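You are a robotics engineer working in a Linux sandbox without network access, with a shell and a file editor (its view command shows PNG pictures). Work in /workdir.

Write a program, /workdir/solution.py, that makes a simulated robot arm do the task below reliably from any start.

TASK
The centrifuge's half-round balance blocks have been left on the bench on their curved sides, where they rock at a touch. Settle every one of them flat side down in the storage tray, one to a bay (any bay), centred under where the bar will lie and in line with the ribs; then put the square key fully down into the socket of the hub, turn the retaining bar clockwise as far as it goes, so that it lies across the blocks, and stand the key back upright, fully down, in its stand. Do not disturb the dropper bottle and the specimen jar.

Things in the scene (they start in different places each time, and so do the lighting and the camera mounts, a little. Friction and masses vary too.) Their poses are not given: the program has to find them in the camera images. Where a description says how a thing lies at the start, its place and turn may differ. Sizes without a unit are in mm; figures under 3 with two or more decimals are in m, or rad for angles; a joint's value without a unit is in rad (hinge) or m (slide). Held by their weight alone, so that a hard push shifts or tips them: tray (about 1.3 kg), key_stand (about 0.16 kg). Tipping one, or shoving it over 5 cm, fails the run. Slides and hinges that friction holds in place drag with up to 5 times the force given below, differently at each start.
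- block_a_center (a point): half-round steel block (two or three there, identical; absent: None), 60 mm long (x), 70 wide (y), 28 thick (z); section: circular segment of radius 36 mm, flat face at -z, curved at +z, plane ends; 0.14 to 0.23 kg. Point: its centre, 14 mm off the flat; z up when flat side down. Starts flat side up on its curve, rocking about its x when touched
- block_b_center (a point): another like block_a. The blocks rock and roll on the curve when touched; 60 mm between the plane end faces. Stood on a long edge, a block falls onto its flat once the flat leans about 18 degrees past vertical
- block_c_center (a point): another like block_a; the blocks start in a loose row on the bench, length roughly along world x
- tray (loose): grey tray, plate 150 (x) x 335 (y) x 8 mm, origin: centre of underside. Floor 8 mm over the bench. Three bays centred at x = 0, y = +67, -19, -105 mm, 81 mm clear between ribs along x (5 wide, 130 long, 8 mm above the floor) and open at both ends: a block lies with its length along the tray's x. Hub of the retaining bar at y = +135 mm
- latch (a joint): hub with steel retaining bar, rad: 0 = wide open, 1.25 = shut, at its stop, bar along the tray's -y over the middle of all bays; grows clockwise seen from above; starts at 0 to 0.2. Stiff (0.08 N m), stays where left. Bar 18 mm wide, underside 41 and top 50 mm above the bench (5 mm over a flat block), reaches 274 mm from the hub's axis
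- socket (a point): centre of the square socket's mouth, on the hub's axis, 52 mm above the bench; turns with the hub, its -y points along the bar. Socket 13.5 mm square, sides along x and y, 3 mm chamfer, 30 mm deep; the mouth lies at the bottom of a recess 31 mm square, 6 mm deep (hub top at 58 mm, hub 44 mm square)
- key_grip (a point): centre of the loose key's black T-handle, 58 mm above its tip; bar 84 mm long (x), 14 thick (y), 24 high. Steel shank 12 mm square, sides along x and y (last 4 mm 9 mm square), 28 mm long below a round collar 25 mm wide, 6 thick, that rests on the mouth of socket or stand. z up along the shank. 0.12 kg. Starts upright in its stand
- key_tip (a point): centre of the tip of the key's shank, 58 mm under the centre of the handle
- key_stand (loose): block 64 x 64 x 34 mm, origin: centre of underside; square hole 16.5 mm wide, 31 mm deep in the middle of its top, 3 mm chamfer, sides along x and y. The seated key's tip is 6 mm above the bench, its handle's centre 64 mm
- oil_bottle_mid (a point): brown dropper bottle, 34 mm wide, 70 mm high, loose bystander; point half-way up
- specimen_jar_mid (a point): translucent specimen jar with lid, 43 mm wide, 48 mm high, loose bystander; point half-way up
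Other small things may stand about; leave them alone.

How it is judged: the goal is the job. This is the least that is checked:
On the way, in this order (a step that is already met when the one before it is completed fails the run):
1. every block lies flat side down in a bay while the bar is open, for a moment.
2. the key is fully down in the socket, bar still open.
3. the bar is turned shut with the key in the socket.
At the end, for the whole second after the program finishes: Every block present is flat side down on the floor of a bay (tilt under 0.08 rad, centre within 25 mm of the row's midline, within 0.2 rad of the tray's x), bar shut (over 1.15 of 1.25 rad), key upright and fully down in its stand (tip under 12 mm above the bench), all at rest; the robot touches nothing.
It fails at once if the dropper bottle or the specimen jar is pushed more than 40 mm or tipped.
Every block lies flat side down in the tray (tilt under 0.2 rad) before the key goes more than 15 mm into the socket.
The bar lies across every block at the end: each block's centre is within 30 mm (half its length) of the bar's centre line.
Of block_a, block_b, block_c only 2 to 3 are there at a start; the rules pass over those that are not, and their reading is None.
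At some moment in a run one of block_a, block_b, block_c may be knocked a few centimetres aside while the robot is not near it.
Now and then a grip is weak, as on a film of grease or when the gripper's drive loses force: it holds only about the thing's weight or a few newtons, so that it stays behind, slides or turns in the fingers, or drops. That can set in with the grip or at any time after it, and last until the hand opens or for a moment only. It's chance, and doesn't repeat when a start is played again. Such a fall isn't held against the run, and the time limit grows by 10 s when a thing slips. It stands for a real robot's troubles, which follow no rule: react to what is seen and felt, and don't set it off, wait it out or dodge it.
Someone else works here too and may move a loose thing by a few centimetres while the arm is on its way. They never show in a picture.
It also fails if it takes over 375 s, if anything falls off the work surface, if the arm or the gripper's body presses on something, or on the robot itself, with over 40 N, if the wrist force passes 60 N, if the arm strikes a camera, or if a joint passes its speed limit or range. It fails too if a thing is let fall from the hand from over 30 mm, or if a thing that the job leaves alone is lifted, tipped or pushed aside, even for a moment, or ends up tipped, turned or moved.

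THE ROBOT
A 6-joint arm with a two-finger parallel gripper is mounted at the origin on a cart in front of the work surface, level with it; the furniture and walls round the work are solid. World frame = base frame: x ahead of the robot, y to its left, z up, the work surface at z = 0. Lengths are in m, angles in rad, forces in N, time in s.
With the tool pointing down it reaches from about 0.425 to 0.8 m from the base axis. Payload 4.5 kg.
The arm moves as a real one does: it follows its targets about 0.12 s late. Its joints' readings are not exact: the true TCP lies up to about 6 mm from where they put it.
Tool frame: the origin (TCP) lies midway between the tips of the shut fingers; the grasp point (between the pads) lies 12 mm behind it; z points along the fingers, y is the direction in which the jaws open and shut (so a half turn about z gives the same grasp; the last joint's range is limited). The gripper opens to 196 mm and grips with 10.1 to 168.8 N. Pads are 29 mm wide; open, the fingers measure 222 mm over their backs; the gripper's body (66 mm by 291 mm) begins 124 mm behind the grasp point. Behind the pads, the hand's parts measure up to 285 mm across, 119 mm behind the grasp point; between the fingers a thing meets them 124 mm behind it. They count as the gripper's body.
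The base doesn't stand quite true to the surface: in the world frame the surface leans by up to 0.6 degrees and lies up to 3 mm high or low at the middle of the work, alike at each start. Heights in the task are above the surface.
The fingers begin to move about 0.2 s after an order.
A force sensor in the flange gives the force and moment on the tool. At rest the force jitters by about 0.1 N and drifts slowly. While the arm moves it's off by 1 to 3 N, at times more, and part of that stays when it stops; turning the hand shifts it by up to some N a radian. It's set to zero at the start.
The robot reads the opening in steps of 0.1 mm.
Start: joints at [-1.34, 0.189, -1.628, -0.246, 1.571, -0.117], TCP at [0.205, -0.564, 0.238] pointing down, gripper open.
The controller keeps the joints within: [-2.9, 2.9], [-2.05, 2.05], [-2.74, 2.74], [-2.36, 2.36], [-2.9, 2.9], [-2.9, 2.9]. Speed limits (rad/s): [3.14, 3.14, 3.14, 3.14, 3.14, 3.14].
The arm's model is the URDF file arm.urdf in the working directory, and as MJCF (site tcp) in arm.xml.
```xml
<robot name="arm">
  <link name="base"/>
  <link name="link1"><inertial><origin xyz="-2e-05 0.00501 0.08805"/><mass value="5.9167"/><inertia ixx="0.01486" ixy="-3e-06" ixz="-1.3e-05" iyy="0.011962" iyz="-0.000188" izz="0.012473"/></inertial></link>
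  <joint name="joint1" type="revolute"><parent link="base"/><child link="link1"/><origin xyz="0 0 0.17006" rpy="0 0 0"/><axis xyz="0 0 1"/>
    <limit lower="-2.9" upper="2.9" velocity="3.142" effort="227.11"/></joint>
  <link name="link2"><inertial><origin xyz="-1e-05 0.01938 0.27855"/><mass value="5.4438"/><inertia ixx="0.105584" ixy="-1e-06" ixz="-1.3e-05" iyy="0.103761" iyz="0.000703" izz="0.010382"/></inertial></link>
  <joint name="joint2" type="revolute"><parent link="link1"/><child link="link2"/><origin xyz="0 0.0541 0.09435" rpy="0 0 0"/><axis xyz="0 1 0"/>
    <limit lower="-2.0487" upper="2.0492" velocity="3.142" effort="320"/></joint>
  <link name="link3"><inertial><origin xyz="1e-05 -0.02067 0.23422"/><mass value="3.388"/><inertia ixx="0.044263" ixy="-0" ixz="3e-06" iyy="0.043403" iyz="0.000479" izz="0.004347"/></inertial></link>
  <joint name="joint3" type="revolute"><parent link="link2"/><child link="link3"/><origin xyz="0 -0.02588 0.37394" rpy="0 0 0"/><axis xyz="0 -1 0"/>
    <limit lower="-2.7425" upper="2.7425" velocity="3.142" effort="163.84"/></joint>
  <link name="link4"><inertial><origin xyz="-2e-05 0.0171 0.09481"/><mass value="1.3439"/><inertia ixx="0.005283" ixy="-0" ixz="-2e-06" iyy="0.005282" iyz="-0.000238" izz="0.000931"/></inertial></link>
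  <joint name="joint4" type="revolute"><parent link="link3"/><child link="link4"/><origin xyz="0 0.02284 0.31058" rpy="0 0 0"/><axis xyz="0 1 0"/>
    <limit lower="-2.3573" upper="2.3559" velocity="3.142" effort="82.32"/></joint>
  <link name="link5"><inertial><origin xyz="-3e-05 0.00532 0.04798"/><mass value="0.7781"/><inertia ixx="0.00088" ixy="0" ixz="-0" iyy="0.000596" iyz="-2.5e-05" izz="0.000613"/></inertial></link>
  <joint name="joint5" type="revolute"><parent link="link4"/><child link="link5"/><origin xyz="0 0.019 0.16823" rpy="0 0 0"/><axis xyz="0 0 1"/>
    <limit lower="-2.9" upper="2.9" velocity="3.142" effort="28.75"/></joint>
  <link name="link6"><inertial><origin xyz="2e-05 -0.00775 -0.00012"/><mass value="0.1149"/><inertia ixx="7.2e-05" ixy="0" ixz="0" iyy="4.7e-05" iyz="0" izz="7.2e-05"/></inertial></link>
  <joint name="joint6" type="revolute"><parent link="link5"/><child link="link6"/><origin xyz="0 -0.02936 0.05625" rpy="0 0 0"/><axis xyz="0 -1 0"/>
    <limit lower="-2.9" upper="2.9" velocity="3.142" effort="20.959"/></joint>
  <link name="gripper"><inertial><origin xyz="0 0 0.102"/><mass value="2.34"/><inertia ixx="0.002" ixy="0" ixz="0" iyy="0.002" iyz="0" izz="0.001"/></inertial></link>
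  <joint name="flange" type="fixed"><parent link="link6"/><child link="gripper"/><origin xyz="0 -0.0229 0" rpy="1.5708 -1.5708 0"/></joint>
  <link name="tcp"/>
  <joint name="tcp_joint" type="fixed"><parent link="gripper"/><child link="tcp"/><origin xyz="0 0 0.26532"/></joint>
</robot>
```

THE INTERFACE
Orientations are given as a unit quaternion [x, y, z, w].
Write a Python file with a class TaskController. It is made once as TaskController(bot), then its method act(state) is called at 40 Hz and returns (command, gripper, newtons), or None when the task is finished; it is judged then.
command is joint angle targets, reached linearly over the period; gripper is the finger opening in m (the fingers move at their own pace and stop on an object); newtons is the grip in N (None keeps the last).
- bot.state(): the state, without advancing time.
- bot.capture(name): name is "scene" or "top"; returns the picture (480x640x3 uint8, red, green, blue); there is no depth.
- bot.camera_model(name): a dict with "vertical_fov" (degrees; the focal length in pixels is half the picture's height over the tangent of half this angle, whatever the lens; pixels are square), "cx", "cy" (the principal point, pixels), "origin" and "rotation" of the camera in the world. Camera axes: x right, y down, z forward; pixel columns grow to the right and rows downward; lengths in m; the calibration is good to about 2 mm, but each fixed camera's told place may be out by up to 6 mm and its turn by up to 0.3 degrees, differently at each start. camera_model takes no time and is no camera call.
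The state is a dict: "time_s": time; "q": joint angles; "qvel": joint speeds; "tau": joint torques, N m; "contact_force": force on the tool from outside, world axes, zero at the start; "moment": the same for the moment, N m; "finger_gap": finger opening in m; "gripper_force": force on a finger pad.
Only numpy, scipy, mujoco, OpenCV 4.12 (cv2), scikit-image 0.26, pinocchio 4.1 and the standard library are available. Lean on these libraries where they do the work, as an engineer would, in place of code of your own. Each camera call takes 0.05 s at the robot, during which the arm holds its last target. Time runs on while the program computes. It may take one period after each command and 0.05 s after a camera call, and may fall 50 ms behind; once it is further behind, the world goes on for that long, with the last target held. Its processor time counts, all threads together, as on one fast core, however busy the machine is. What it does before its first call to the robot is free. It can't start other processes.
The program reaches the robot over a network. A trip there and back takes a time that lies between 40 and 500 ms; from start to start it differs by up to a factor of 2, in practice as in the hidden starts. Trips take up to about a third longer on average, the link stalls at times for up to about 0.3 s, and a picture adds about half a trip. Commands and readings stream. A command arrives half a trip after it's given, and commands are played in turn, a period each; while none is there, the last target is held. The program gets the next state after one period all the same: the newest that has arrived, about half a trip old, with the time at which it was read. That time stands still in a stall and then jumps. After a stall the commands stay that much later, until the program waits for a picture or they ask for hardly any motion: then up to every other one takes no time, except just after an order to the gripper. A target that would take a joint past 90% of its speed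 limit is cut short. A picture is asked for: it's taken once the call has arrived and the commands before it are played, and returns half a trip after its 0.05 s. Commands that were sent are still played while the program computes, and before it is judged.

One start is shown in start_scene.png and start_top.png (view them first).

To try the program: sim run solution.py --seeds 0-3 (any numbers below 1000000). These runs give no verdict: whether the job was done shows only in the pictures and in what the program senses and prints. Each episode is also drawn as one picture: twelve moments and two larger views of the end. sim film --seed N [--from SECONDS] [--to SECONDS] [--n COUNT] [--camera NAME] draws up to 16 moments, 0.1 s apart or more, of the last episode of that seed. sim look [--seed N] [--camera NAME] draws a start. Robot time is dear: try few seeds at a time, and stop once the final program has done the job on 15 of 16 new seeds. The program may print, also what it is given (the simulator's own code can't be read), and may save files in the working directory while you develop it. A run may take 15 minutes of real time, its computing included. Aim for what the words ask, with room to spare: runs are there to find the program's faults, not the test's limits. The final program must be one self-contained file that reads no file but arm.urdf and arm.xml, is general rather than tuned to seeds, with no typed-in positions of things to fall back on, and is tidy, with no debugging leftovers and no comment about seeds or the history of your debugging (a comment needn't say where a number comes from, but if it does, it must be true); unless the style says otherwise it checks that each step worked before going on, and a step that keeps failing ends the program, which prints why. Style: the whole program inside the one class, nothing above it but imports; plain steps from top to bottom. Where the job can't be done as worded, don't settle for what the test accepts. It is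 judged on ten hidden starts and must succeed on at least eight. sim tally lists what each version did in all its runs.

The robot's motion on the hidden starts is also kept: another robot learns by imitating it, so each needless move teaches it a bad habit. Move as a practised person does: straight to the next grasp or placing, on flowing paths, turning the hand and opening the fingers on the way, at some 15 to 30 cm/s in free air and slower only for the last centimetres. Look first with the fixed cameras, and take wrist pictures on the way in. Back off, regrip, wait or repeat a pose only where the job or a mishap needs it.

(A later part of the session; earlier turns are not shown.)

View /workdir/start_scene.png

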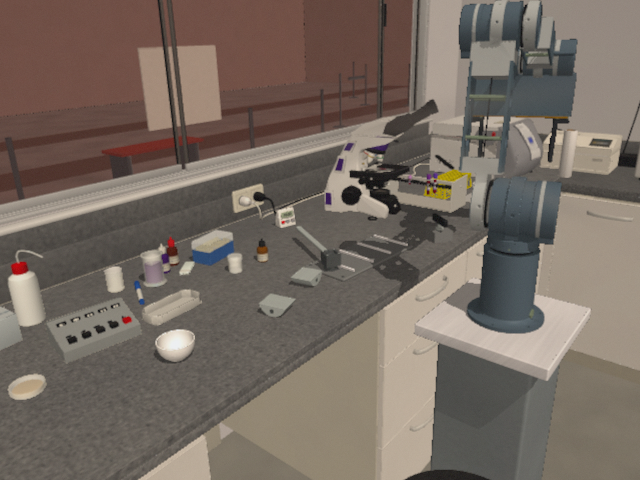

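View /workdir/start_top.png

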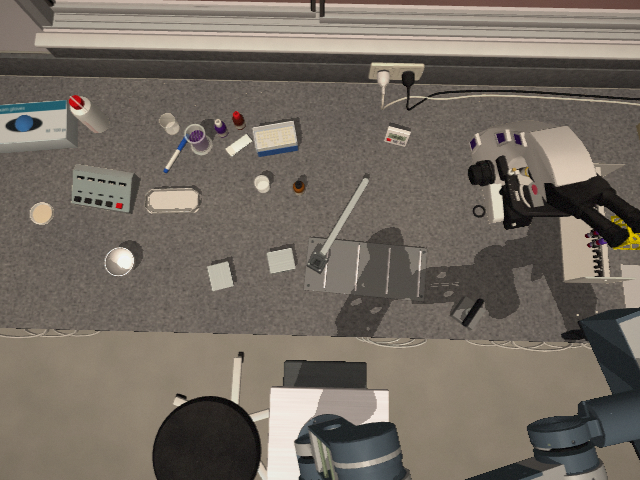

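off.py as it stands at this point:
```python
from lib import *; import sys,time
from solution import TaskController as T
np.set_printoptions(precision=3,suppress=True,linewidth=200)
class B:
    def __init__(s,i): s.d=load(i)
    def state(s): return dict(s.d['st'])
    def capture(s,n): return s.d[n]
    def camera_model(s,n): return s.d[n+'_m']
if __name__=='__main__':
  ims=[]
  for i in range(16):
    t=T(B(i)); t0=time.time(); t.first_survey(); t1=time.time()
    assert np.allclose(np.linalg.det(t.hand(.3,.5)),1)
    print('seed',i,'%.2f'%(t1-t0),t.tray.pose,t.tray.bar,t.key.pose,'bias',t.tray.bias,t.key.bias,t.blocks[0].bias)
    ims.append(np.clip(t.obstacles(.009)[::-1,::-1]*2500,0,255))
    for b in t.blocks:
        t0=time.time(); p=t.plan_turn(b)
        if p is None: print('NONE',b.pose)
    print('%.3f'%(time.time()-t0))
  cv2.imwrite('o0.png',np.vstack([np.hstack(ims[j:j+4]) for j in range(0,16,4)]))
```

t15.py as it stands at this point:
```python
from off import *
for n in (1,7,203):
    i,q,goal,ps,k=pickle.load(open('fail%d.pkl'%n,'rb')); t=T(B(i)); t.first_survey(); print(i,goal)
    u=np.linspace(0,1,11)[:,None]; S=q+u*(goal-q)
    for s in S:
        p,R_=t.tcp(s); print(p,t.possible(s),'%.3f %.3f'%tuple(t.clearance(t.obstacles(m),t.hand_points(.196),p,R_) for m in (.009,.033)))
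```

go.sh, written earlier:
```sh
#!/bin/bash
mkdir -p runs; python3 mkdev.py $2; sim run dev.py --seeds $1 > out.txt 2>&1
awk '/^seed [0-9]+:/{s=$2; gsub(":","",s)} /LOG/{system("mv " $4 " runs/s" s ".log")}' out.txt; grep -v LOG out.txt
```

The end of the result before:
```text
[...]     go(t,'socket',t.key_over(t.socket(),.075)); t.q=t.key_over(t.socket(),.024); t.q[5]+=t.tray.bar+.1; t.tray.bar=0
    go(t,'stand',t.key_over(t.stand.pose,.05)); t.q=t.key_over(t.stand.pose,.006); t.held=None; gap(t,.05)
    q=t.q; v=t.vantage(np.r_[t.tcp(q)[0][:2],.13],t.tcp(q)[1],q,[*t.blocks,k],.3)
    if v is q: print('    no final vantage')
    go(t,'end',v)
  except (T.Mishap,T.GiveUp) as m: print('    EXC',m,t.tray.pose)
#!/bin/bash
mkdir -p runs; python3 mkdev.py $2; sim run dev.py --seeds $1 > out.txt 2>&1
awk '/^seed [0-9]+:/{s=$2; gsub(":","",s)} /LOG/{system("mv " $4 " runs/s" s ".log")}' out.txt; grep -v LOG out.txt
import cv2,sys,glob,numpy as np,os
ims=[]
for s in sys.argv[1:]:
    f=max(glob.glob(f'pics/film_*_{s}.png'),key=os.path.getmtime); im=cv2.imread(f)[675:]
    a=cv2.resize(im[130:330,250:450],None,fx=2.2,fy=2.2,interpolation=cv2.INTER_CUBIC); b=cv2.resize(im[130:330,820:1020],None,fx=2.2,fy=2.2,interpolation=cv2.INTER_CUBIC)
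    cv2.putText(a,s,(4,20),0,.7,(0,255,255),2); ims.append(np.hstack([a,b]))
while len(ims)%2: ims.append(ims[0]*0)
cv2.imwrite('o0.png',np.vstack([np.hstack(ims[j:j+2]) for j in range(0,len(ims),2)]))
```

```bash
cd /workdir && cat > t15.py <<'E'
from off import *
ims=[]
for i in (400,420):
    t=T(B(i)); t.first_survey()
    im=t.top.image.copy()
    g=t.bench_grid(.02); px=t.project(t.top,g)
    for m,c in ((t.clutter>.3,(255,0,0)),((t.clutter>0)&(t.clutter<.3),(0,255,0))):
        p=np.rint(px[m]).astype(int); p=p[(p[:,0]>=0)&(p[:,0]<640)&(p[:,1]>=0)&(p[:,1]<480)]; im[p[:,1],p[:,0]]=c
    ims.append(np.hstack([t.top.image,im])); print(t.stand.pose,t.tray.pose)
cv2.imwrite('o0.png',np.vstack(ims)[...,::-1])
E
python3 t15.py; sim tally | tail -20
```

View /workdir/o0.png

```text
[ 0.514 -0.336  0.239] [ 0.658 -0.084 -0.044]
[ 0.506 -0.401  0.326] [ 0.65  -0.069 -0.032]
versions 1-13: 113 runs
version 14, dev.py: 3 runs, on seeds 7-8,10; peak wrist force 60 N, highest fall 11 mm, largest shift of a thing to be left alone 0 mm
version 15, dev.py: 3 runs, on seeds 11-12,14; peak wrist force 22 N, highest fall 12 mm, largest shift of a thing to be left alone 0 mm
version 16, dev.py: 1 runs, on seeds 3; peak wrist force 63 N, highest fall 10 mm, largest shift of a thing to be left alone 0 mm
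version 17, dev.py: 1 runs, on seeds 3; peak wrist force 8 N, highest fall 10 mm, largest shift of a thing to be left alone 0 mm
version 18, dev.py: 1 runs, on seeds 3; peak wrist force 24 N, highest fall 10 mm, largest shift of a thing to be left alone 0 mm
version 19, solution.py: 4 runs, on seeds 100-103; peak wrist force 56 N, highest fall 10 mm, largest shift of a thing to be left alone 0 mm
version 20, dev.py: 1 runs, on seeds 1; peak wrist force 26 N, highest fall 0 mm, largest shift of a thing to be left alone 0 mm
version 21, dev.py: 1 runs, on seeds 103; peak wrist force 19 N, highest fall 12 mm, largest shift of a thing to be left alone 0 mm
version 22, solution.py: 4 runs, on seeds 200-203; peak wrist force 62 N, highest fall 12 mm, largest shift of a thing to be left alone 0 mm
version 23, dev.py: 2 runs, on seeds 200,202; peak wrist force 22 N, highest fall 11 mm, largest shift of a thing to be left alone 0 mm
version 24, solution.py: 8 runs, on seeds 300-307; peak wrist force 25 N, highest fall 12 mm, largest shift of a thing to be left alone 0 mm
version 25, dev.py: 2 runs, on seeds 304,306; peak wrist force 9 N, highest fall 10 mm, largest shift of a thing to be left alone 0 mm
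The program as it stands hasn't run.
```

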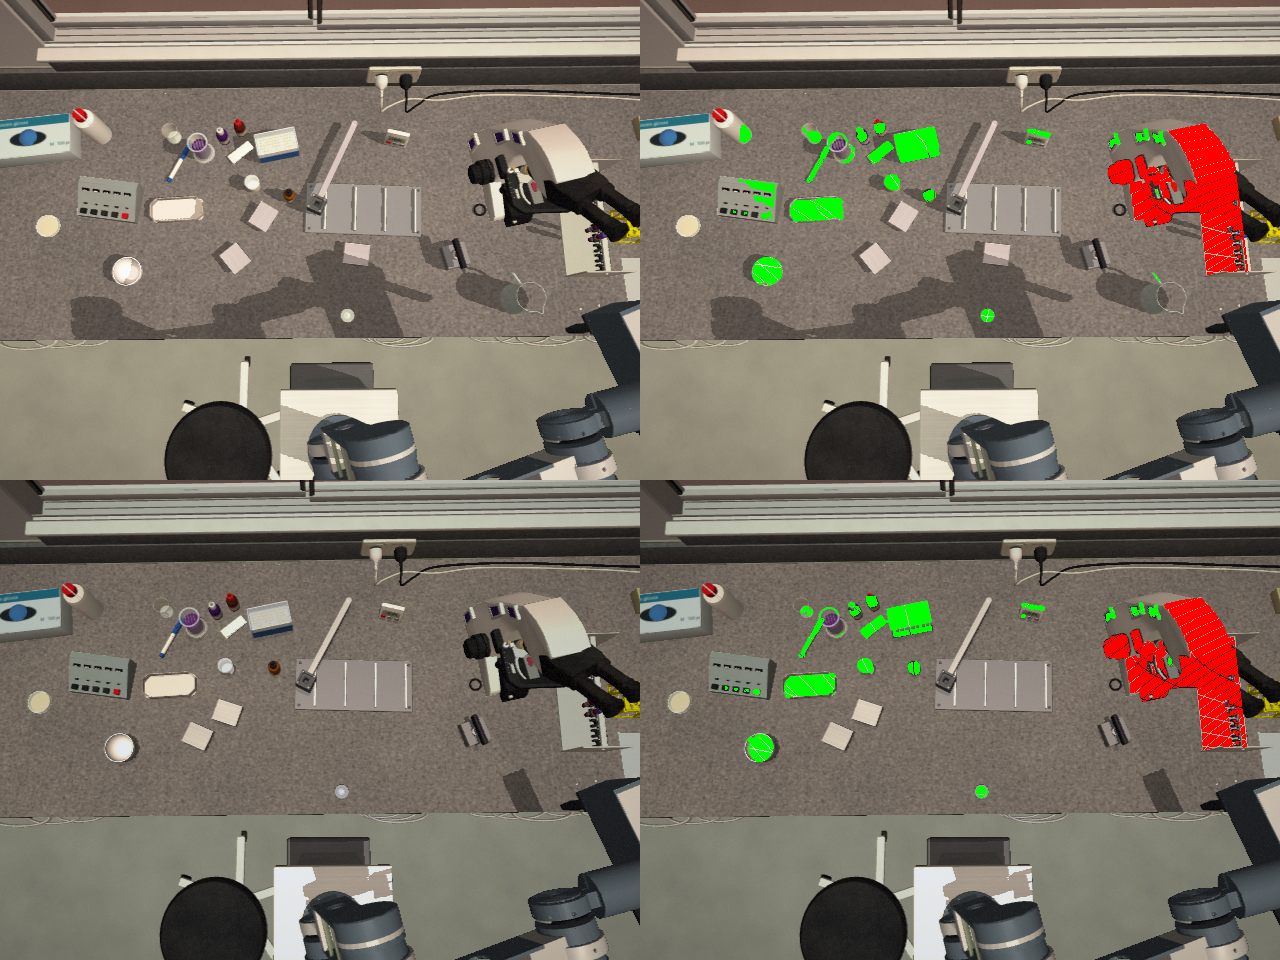

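```bash
cd /workdir && sim run solution.py --seeds 400,420 2>&1 | tail -30
```

```text
seed 400: ran (39.01 s, 2.94 s of it while the program computed)
  peaks (forces smoothed over 0.04 s; joint_speed as a share of its limit): {'wrist_N': 3.25, 'joint_speed': 0.2}
  printed:
    stow_blocks: the flat up is not seen where it was
    stow_blocks: the flat up is not seen where it was
    stow_blocks: the flat up is not seen where it was
    stow_blocks: the flat up is not seen where it was
    stow_blocks: the flat up is not seen where it was
    stow_blocks: the flat up is not seen where it was
    stow_blocks: the flat up is not seen where it was
    stow_blocks: the flat up is not seen where it was
    Stopped: stow_blocks failed 8 times
seed 420: stopped at 35.99 s: the arm or the gripper's body pressed on something with over 40 N (gripper body/arm wrist3 on microscope_c3) (35.99 s, 0.72 s of it while the program computed)
  peaks (forces smoothed over 0.04 s; joint_speed as a share of its limit): {'wrist_N': 56.16, 'joint_speed': 0.48}
seed 400 drawn, picture: /workdir/pics/film_146_400.png
seed 420 drawn, picture: /workdir/pics/film_146_420.png
2 run
```

View /workdir/pics/film_146_400.png

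View /workdir/pics/film_146_420.png

```bash
cd /workdir && sed -n 1064,1102p solution.py; cat off.py replay.py t10.py x4.py x5.py pv.py mkdev.py
```

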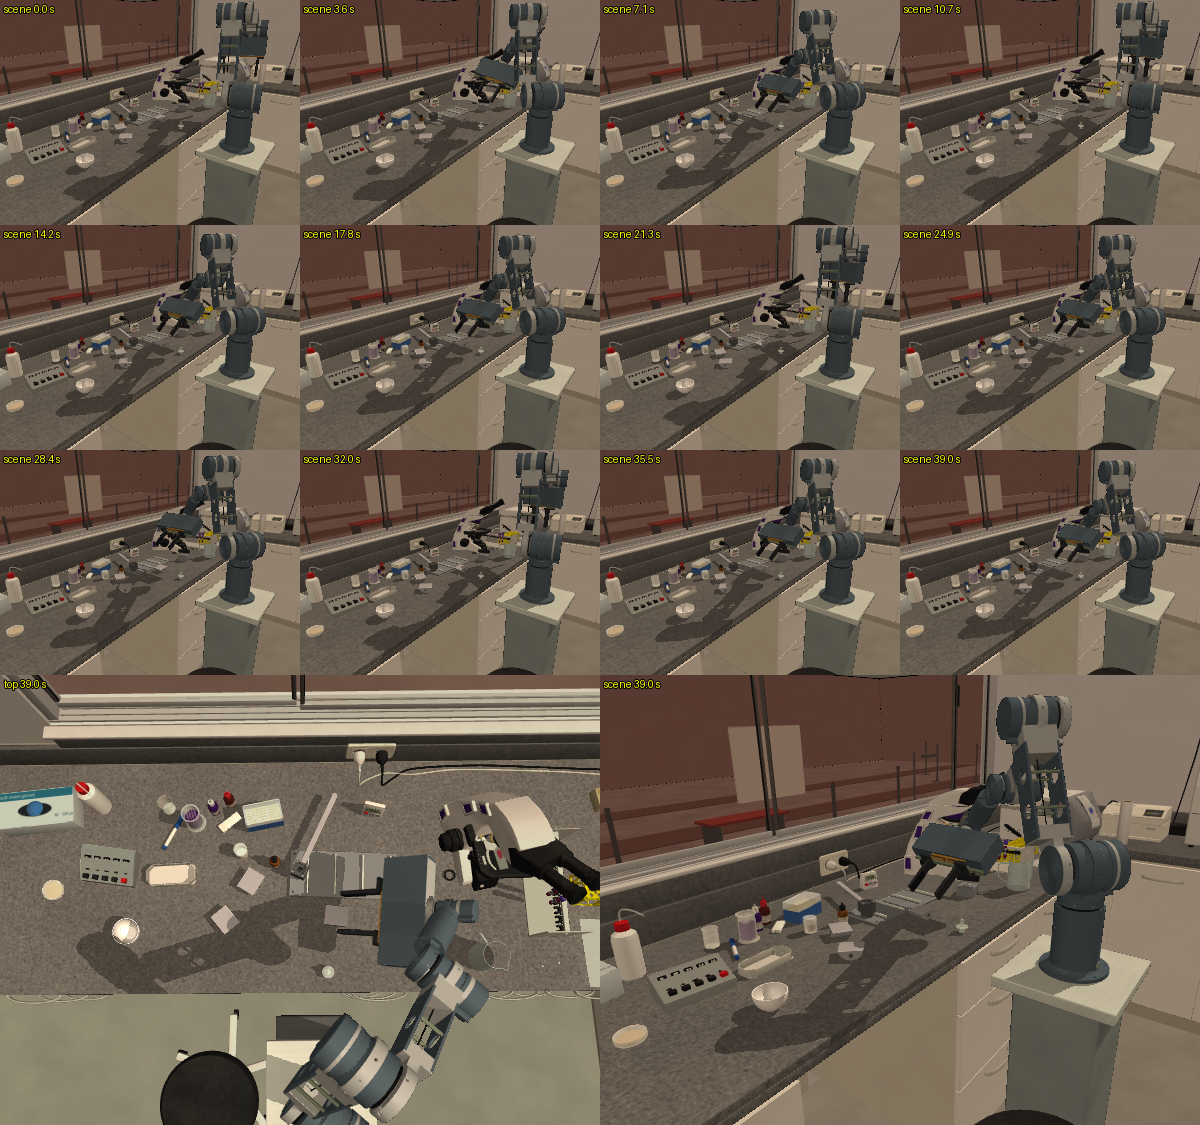

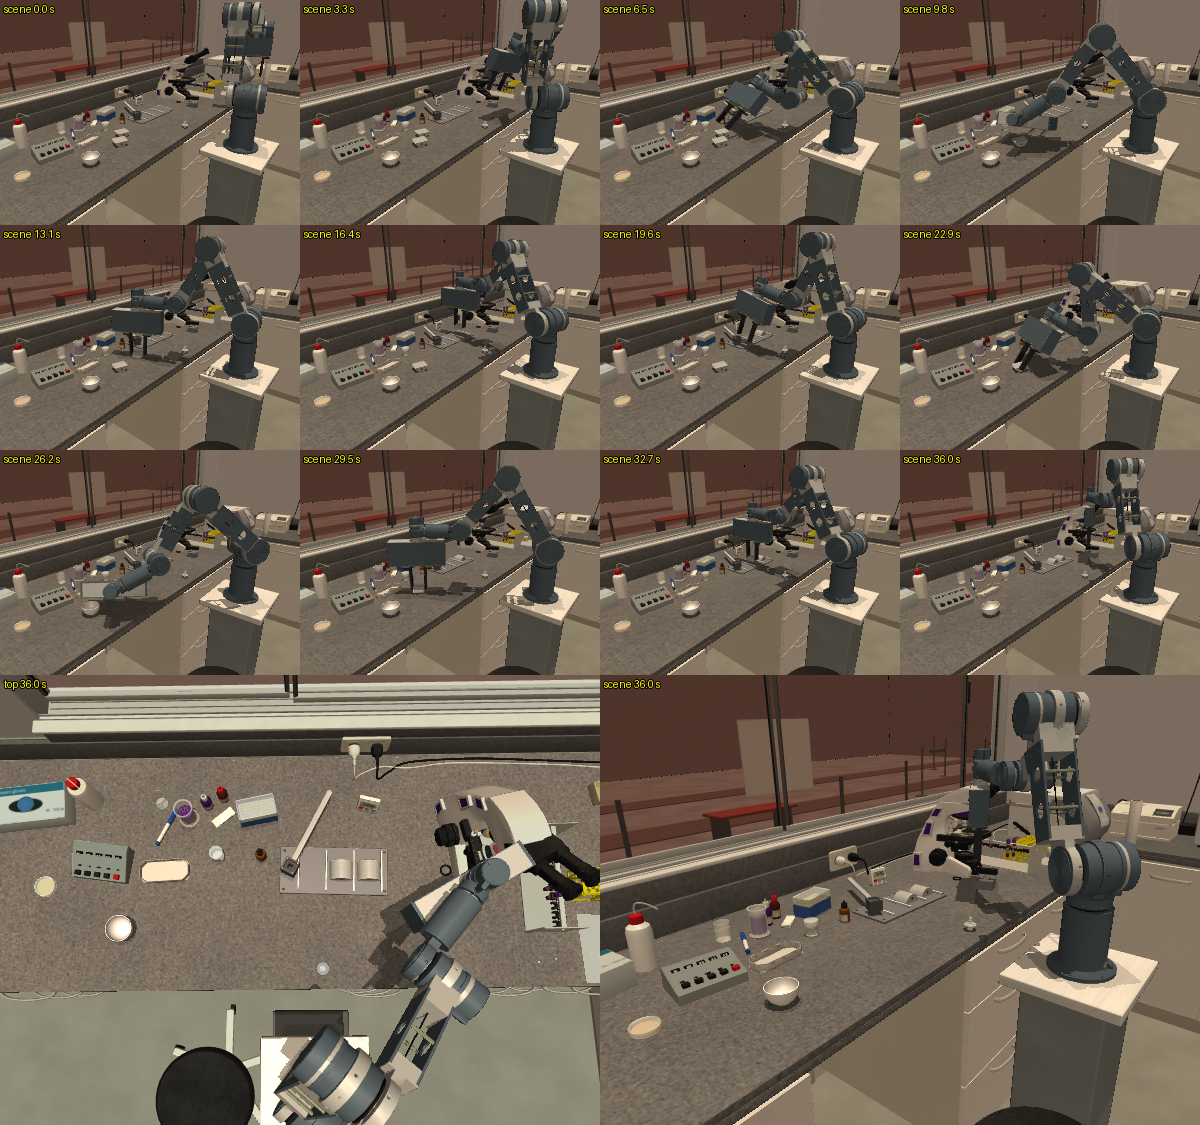

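```text
    def plan_turn(self, block):
        """The quickest clear way to turn a block over: how to lean at the grasp, where and how to lay it down."""
        heights, sites = self.obstacles(.009, without=[block]), self.sites_near(block)
        half_turn = np.diag([-1., -1., 1.])
        plans = []
        for tilt, gap, tip, turn in self.leaning_grasps(block, heights):
            picks = [self.aim(tip, turn), self.aim(tip, turn @ half_turn)]
            lean = min(np.radians(118) - tilt, np.radians(68))
            for site, end, end_turn in self.resting_places(sites, heights, lean):
                detour = 4 * np.hypot(*(site - self.tray.pose)[:2])
                askew = 2 * abs(np.sin(site[2] - np.arctan2(site[1], site[0])))
                # The hand leans to its own other side when it lays the block down.
                for pick, rest in zip(picks, (self.aim(end, end_turn @ half_turn), self.aim(end, end_turn))):
                    if self.safe(pick) and self.safe(rest) and max(abs(pick[5]), abs(rest[5])) < 2.6:
                        seconds = (np.abs(np.diff([self.q, pick, rest], axis=0)) / self.JOINT_SPEEDS).max(1).sum()
                        cost = seconds + detour + askew + .3 * abs(pick[5] - rest[5]) - 5 * (tilt + lean)
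                        plans.append(SimpleNamespace(cost=cost, pick=pick, rest=rest, gap=gap, site=site))
        for plan in sorted(plans, key=lambda p: p.cost):
            tip, turn = self.tcp(plan.pick)
            plan.hover = self.solve(tip + .04 * self.UP - .02 * turn[:, 2], turn, plan.pick)
            tip, turn = self.tcp(plan.rest)
            plan.land = self.solve(tip + self.run_up(plan.site[2]), turn, plan.rest)
            level = self.solve(tip, self.hand(np.arctan2(turn[1, 1], turn[0, 1])), plan.rest)
            if all(map(self.safe, (plan.hover, plan.land, level))) and abs(level[5]) < 2.6:
                return plan
        return None

    def leaning_grasps(self, block, heights):
        """For either side of a block, the clear grasp that leans furthest: (tilt, opening, tip, turn)."""
        choices = list(itertools.product(np.radians([55, 48, 42, 36]), (.1, .084), (block.floor, .008)))
        for yaw in block.pose[2] + np.array([0, np.pi]):
            for tilt, gap, floor in choices:
                turn = self.hand(yaw, tilt)
                tip = np.r_[block.pose[:2], floor + .008 + .0145 * np.sin(tilt)]
                tip += self.lean(yaw) * (.004 - .012 * np.sin(tilt))
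                clear = self.clearance(heights, self.hand_points(gap), tip, turn) > .006
                if clear and self.safe(self.solve(tip, turn)):
                    yield tilt, gap, tip, turn
                    break
from lib import *; import sys,time
from solution import TaskController as T
np.set_printoptions(precision=3,suppress=True,linewidth=200)
class B:
    def __init__(s,i): s.d=load(i)
    def state(s): return dict(s.d['st'])
    def capture(s,n): return s.d[n]
    def camera_model(s,n): return s.d[n+'_m']
if __name__=='__main__':
  ims=[]
  for i in range(16):
    t=T(B(i)); t0=time.time(); t.first_survey(); t1=time.time()
    assert np.allclose(np.linalg.det(t.hand(.3,.5)),1)
    print('seed',i,'%.2f'%(t1-t0),t.tray.pose,t.tray.bar,t.key.pose,'bias',t.tray.bias,t.key.bias,t.blocks[0].bias)
    ims.append(np.clip(t.obstacles(.009)[::-1,::-1]*2500,0,255))
    for b in t.blocks:
        t0=time.time(); p=t.plan_turn(b)
        if p is None: print('NONE',b.pose)
    print('%.3f'%(time.time()-t0))
  cv2.imwrite('o0.png',np.vstack([np.hstack(ims[j:j+4]) for j in range(0,16,4)]))
from rd import *; import numpy as np, cv2
def replay(seed,cls,until):
    L=rd(f'runs/s{seed}.log'); P=[r for r in L if r[0]=='pic']; S=[r for r in L if r[0]=='st']
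    class Bot:
        k=0
        def state(s): return P[0][4] if s.k==0 else P[s.k-1][4]
        def capture(s,n): s.k+=1; return P[s.k-1][2]
        def camera_model(s,n): return P[max(s.k-1,0)][3]
    b=Bot(); t=cls(b)
    for r in S:
        t.act(r[1])
        if b.k>=until: break
    return t
from replay import *; import dev
dev.Spy.put=lambda *a:None
class C(dev.TaskController):
    def route(s,goal,**k):
        try: return dev.Base.route(s,goal,**k)
        except s.Mishap:
            print('from',s.q,s.tcp(s.q)[0],'to',goal,s.tcp(goal)[0],s.possible(goal),s.held.tilt,s.tray.pose,s.best_bay(s.held))
            for u in np.linspace(0,1,11):
                q=s.q+u*(goal-s.q); p,R_=s.tcp(q); print(p,s.possible(q),'%.3f %.3f'%tuple(s.clearance(s.obstacles(m),s.hand_points(.06),p,R_) for m in (.009,.033)))
            h=s.obstacles(.009); im=cv2.cvtColor(np.clip(h*2500,0,255).astype(np.uint8),8); p,R_=s.tcp(goal)
            for c in s.cells(s.hand_points(.06)@R_.T+p)+1: im[c[0],c[1]]=(0,0,255)
            cv2.imwrite('o0.png',cv2.resize(im[::-1,::-1],None,fx=2.5,fy=2.5,interpolation=0)); raise
t=replay(306,C,99)

class TaskController(TaskController):
    def track(s,top,t):
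        p=t.pose.copy(); t.score=-1; r=Base.track(s,top,t)
        if t.kind=='flat down' and (t.score>=0 and not t.between_ribs or not t.floor or np.abs(t.pose-p).max()>.005): print('track',r,t.floor,(t.pose-p)*1e3,'%.2f'%t.score,np.array(s.place_in_tray(t)),'%.3f'%s.shading(top,t.pose))
        return r
    def slide_to_middle(s,b):
        print('slide',np.array(s.place_in_tray(b))); yield from Base.slide_to_middle(s,b)
    def lower_key(s,t,l):
        d=yield from Base.lower_key(s,t,l); print('depth %.1f'%(d*1e3),t.tip*1e3); return d

class TaskController(TaskController):
    def job(s):
        s.first_survey()
        try:
            b=s.blocks[0]; g=s.stow_blocks()
            for _ in g:
                yield
                if s.state['time_s']>18: return
        except s.Mishap as m:
            print(m); yield from s.wait(.8)
import sys
from rd import *; from lib import *
# pv.py seed:pic:x:y ... crops round a world point
ims=[]
for a in sys.argv[1:]:
    s,k,x,y=a.split(':'); P=[r for r in rd(f'runs/s{s}.log') if r[0]=='pic']; r=P[int(k)-1]
    u,v=proj(r[3],[float(x),float(y),.03]); im=cv2.resize(cv2.getRectSubPix(r[2],(130,100),(int(u),int(v))),None,fx=4,fy=4,interpolation=cv2.INTER_CUBIC)
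    cv2.putText(im,a,(4,14),0,.5,(255,255,0)); ims.append(im)
while len(ims)%3: ims.append(ims[0]*0)
cv2.imwrite('o0.png',np.vstack([np.hstack(ims[j:j+3]) for j in range(0,len(ims),3)])[...,::-1])
s=open('solution.py').read().replace('class TaskController:','class Base:',1)
s+='''
import pickle, os
class Spy:
    def __init__(s,bot): s.b=bot; s.f=None; s.c=None; s.n=0
    def put(s,*r):
        if s.f is None:
            name='runs/r%d.log'%int(s.b.camera_model('top')['origin'][0]*1e8); s.f=open(name,'wb'); print('LOG',name)
        pickle.dump(r,s.f); s.f.flush()
    def state(s): return s.b.state()
    def camera_model(s,n): return s.b.camera_model(n)
    def capture(s,n):
        im=s.b.capture(n); st=s.b.state(); s.put('pic',n,im,s.b.camera_model(n),st,s.c.q.copy(),s.c.gap); s.n+=1; return im
_print=print
_spy=[None]
def print(*a):
    c=_spy[0].c
    _print('%.1f p%d'%(c.state['time_s'] if c and hasattr(c,'state') else 0,_spy[0].n),*a)
np.set_printoptions(precision=4,suppress=True,linewidth=200)
class TaskController(Base):
    def __init__(s,bot):
        spy=Spy(bot); spy.c=s; _spy[0]=spy; super().__init__(spy)
    def act(s,st):
        r=super().act(st); s.bot.put('st',st,r); return r
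'''
import sys
if len(sys.argv)>1: s+=open(sys.argv[1]).read()
open('dev.py','w').write(s)
```

```bash
cd /workdir && cat > t16.py <<'E'
from off import *
rows=[]
for i in [*range(16),*range(200,216),*range(400,440)]:
    t=T(B(i)); t.first_survey()
    d=cv2.distanceTransform((t.clutter<.3).astype(np.uint8),cv2.DIST_L2,3)*t.CELL
    P=t.hand_points(.05); P=P[P[:,2]<-.13]
    r=[]
    for a in (np.pi/2,0):
        w=P@t.hand(t.key.pose[2]+a).T+np.r_[t.key.pose[:2],.058]; c=t.cells(w); r.append(d[c[:,0],c[:,1]].min())
    rows.append((i,*t.key.pose,*r,(t.clutter>.3).sum()*t.CELL**2))
print(t.top.origin)
for r in sorted(rows,key=lambda r:r[4]): print(r[0],np.array(r[1:]))
E
python3 t16.py; ./go.sh 400 x5.py
```

```text
[0.312 0.038 1.35 ]
2 [ 0.365 -0.342  2.49   0.006  0.095  0.086]
420 [ 0.506 -0.401  0.326  0.017  0.054  0.075]
404 [ 0.358 -0.348  2.775  0.028  0.093  0.081]
400 [ 0.514 -0.336  0.239  0.029  0.09   0.074]
413 [ 0.553 -0.314  2.979  0.045  0.047  0.078]
204 [ 0.488 -0.307  0.482  0.048  0.151  0.078]
8 [ 0.343 -0.294  2.461  0.078  0.166  0.074]
11 [ 0.334 -0.402  0.355  0.086  0.     0.084]
411 [ 0.52  -0.266  2.967  0.089  0.086  0.075]
0 [ 0.469 -0.284  0.139  0.098  0.147  0.082]
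405 [ 0.396 -0.357  2.391  0.106  0.095  0.075]
433 [ 0.52  -0.214  0.326  0.108  0.201  0.082]
422 [ 0.429 -0.363 -0.076  0.126  0.064  0.077]
423 [ 0.339 -0.264  2.985  0.126  0.131  0.071]
3 [ 0.422 -0.269  0.141  0.151  0.16   0.076]
201 [ 0.4   -0.242  0.565  0.151  0.152  0.075]
7 [ 0.442 -0.215  0.482  0.154  0.255  0.076]
202 [ 0.383 -0.19   2.532  0.161  0.207  0.079]
1 [ 0.497 -0.209  2.751  0.164  0.133  0.082]
427 [ 0.519 -0.14   0.837  0.171  0.239  0.078]
416 [ 0.414 -0.278 -0.035  0.172  0.155  0.078]
438 [ 0.484 -0.196  2.996  0.173  0.186  0.078]
5 [ 0.439 -0.284  2.875  0.174  0.113  0.075]
432 [ 0.354 -0.325  0.222  0.179  0.172  0.051]
402 [ 0.342 -0.264  2.746  0.181  0.251  0.053]
207 [ 0.397 -0.211  0.239  0.189  0.164  0.081]
10 [ 0.48  -0.148 -0.018  0.19   0.237  0.079]
208 [ 0.423 -0.173  0.116  0.195  0.22   0.081]
210 [ 0.476 -0.158  0.186  0.196  0.271  0.074]
410 [ 0.418 -0.165  0.145  0.197  0.212  0.077]
436 [ 0.355 -0.242  2.735  0.201  0.298  0.045]
434 [ 0.377 -0.232  0.163  0.202  0.215  0.063]
424 [ 0.401 -0.185  0.239  0.202  0.175  0.079]
409 [ 0.354 -0.262  0.169  0.205  0.106  0.079]
426 [ 0.352 -0.264  0.227  0.208  0.103  0.067]
435 [ 0.391 -0.185  0.169  0.208  0.178  0.08 ]
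439 [ 0.469 -0.219  2.612  0.208  0.139  0.075]
12 [ 0.349 -0.269  0.18   0.209  0.093  0.078]
412 [ 0.411 -0.153  0.477  0.215  0.216  0.077]
421 [ 0.458 -0.228  2.559  0.216  0.134  0.074]
209 [ 0.422 -0.182  3.02   0.218  0.228  0.073]
430 [ 0.388 -0.264  2.985  0.221  0.148  0.067]
437 [ 0.419 -0.144  0.28   0.224  0.225  0.079]
15 [ 0.452 -0.196  2.677  0.228  0.175  0.072]
215 [ 0.362 -0.285  2.949  0.228  0.125  0.083]
418 [ 0.482 -0.135  2.74   0.229  0.211  0.082]
406 [ 0.411 -0.131  0.128  0.24   0.251  0.076]
431 [ 0.467 -0.111  2.996  0.243  0.267  0.081]
6 [ 0.462 -0.103  0.384  0.244  0.344  0.066]
415 [ 0.453 -0.235  0.018  0.246  0.344  0.043]
205 [ 0.452 -0.098  0.     0.247  0.304  0.088]
428 [ 0.355 -0.243  3.014  0.249  0.161  0.082]
419 [ 0.418 -0.157  2.955  0.249  0.246  0.062]
407 [ 0.528 -0.061  0.257  0.25   0.349  0.082]
414 [ 0.372 -0.252  2.869  0.262  0.175  0.058]
211 [ 0.537 -0.041 -0.076  0.263  0.313  0.082]
212 [ 0.482 -0.066  0.133  0.263  0.341  0.077]
9 [ 0.434 -0.146  2.716  0.267  0.235  0.081]
408 [ 0.371 -0.246  0.006  0.268  0.182  0.054]
203 [ 0.445 -0.068  0.245  0.271  0.359  0.08 ]
4 [ 0.43  -0.068  0.279  0.283  0.361  0.073]
14 [ 0.474 -0.029  0.529  0.289  0.393  0.079]
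401 [ 0.359 -0.225  2.914  0.293  0.321  0.041]
200 [ 0.409 -0.088  2.979  0.297  0.314  0.074]
213 [ 0.387 -0.175  3.02   0.323  0.35   0.052]
13 [ 0.386 -0.174  0.425  0.324  0.246  0.056]
417 [ 0.455 -0.195  2.443  0.326  0.26   0.057]
206 [ 0.427 -0.126  0.245  0.355  0.339  0.05 ]
403 [ 0.485 -0.008  2.688  0.361  0.335  0.072]
214 [ 0.409 -0.113  0.273  0.379  0.395  0.046]
425 [ 0.37  -0.226  0.222  0.393  0.173  0.025]
429 [ 0.482 -0.004  2.991  0.458  0.527  0.043]
seed 400: ran (6.95 s, 0.75 s of it while the program computed)
  peaks (forces smoothed over 0.04 s; joint_speed as a share of its limit): {'wrist_N': 2.4, 'joint_speed': 0.15}
  printed:
    4.2 p3 the flat up is not seen where it was
seed 400 drawn, picture: /workdir/pics/film_147_400.png
1 run
```

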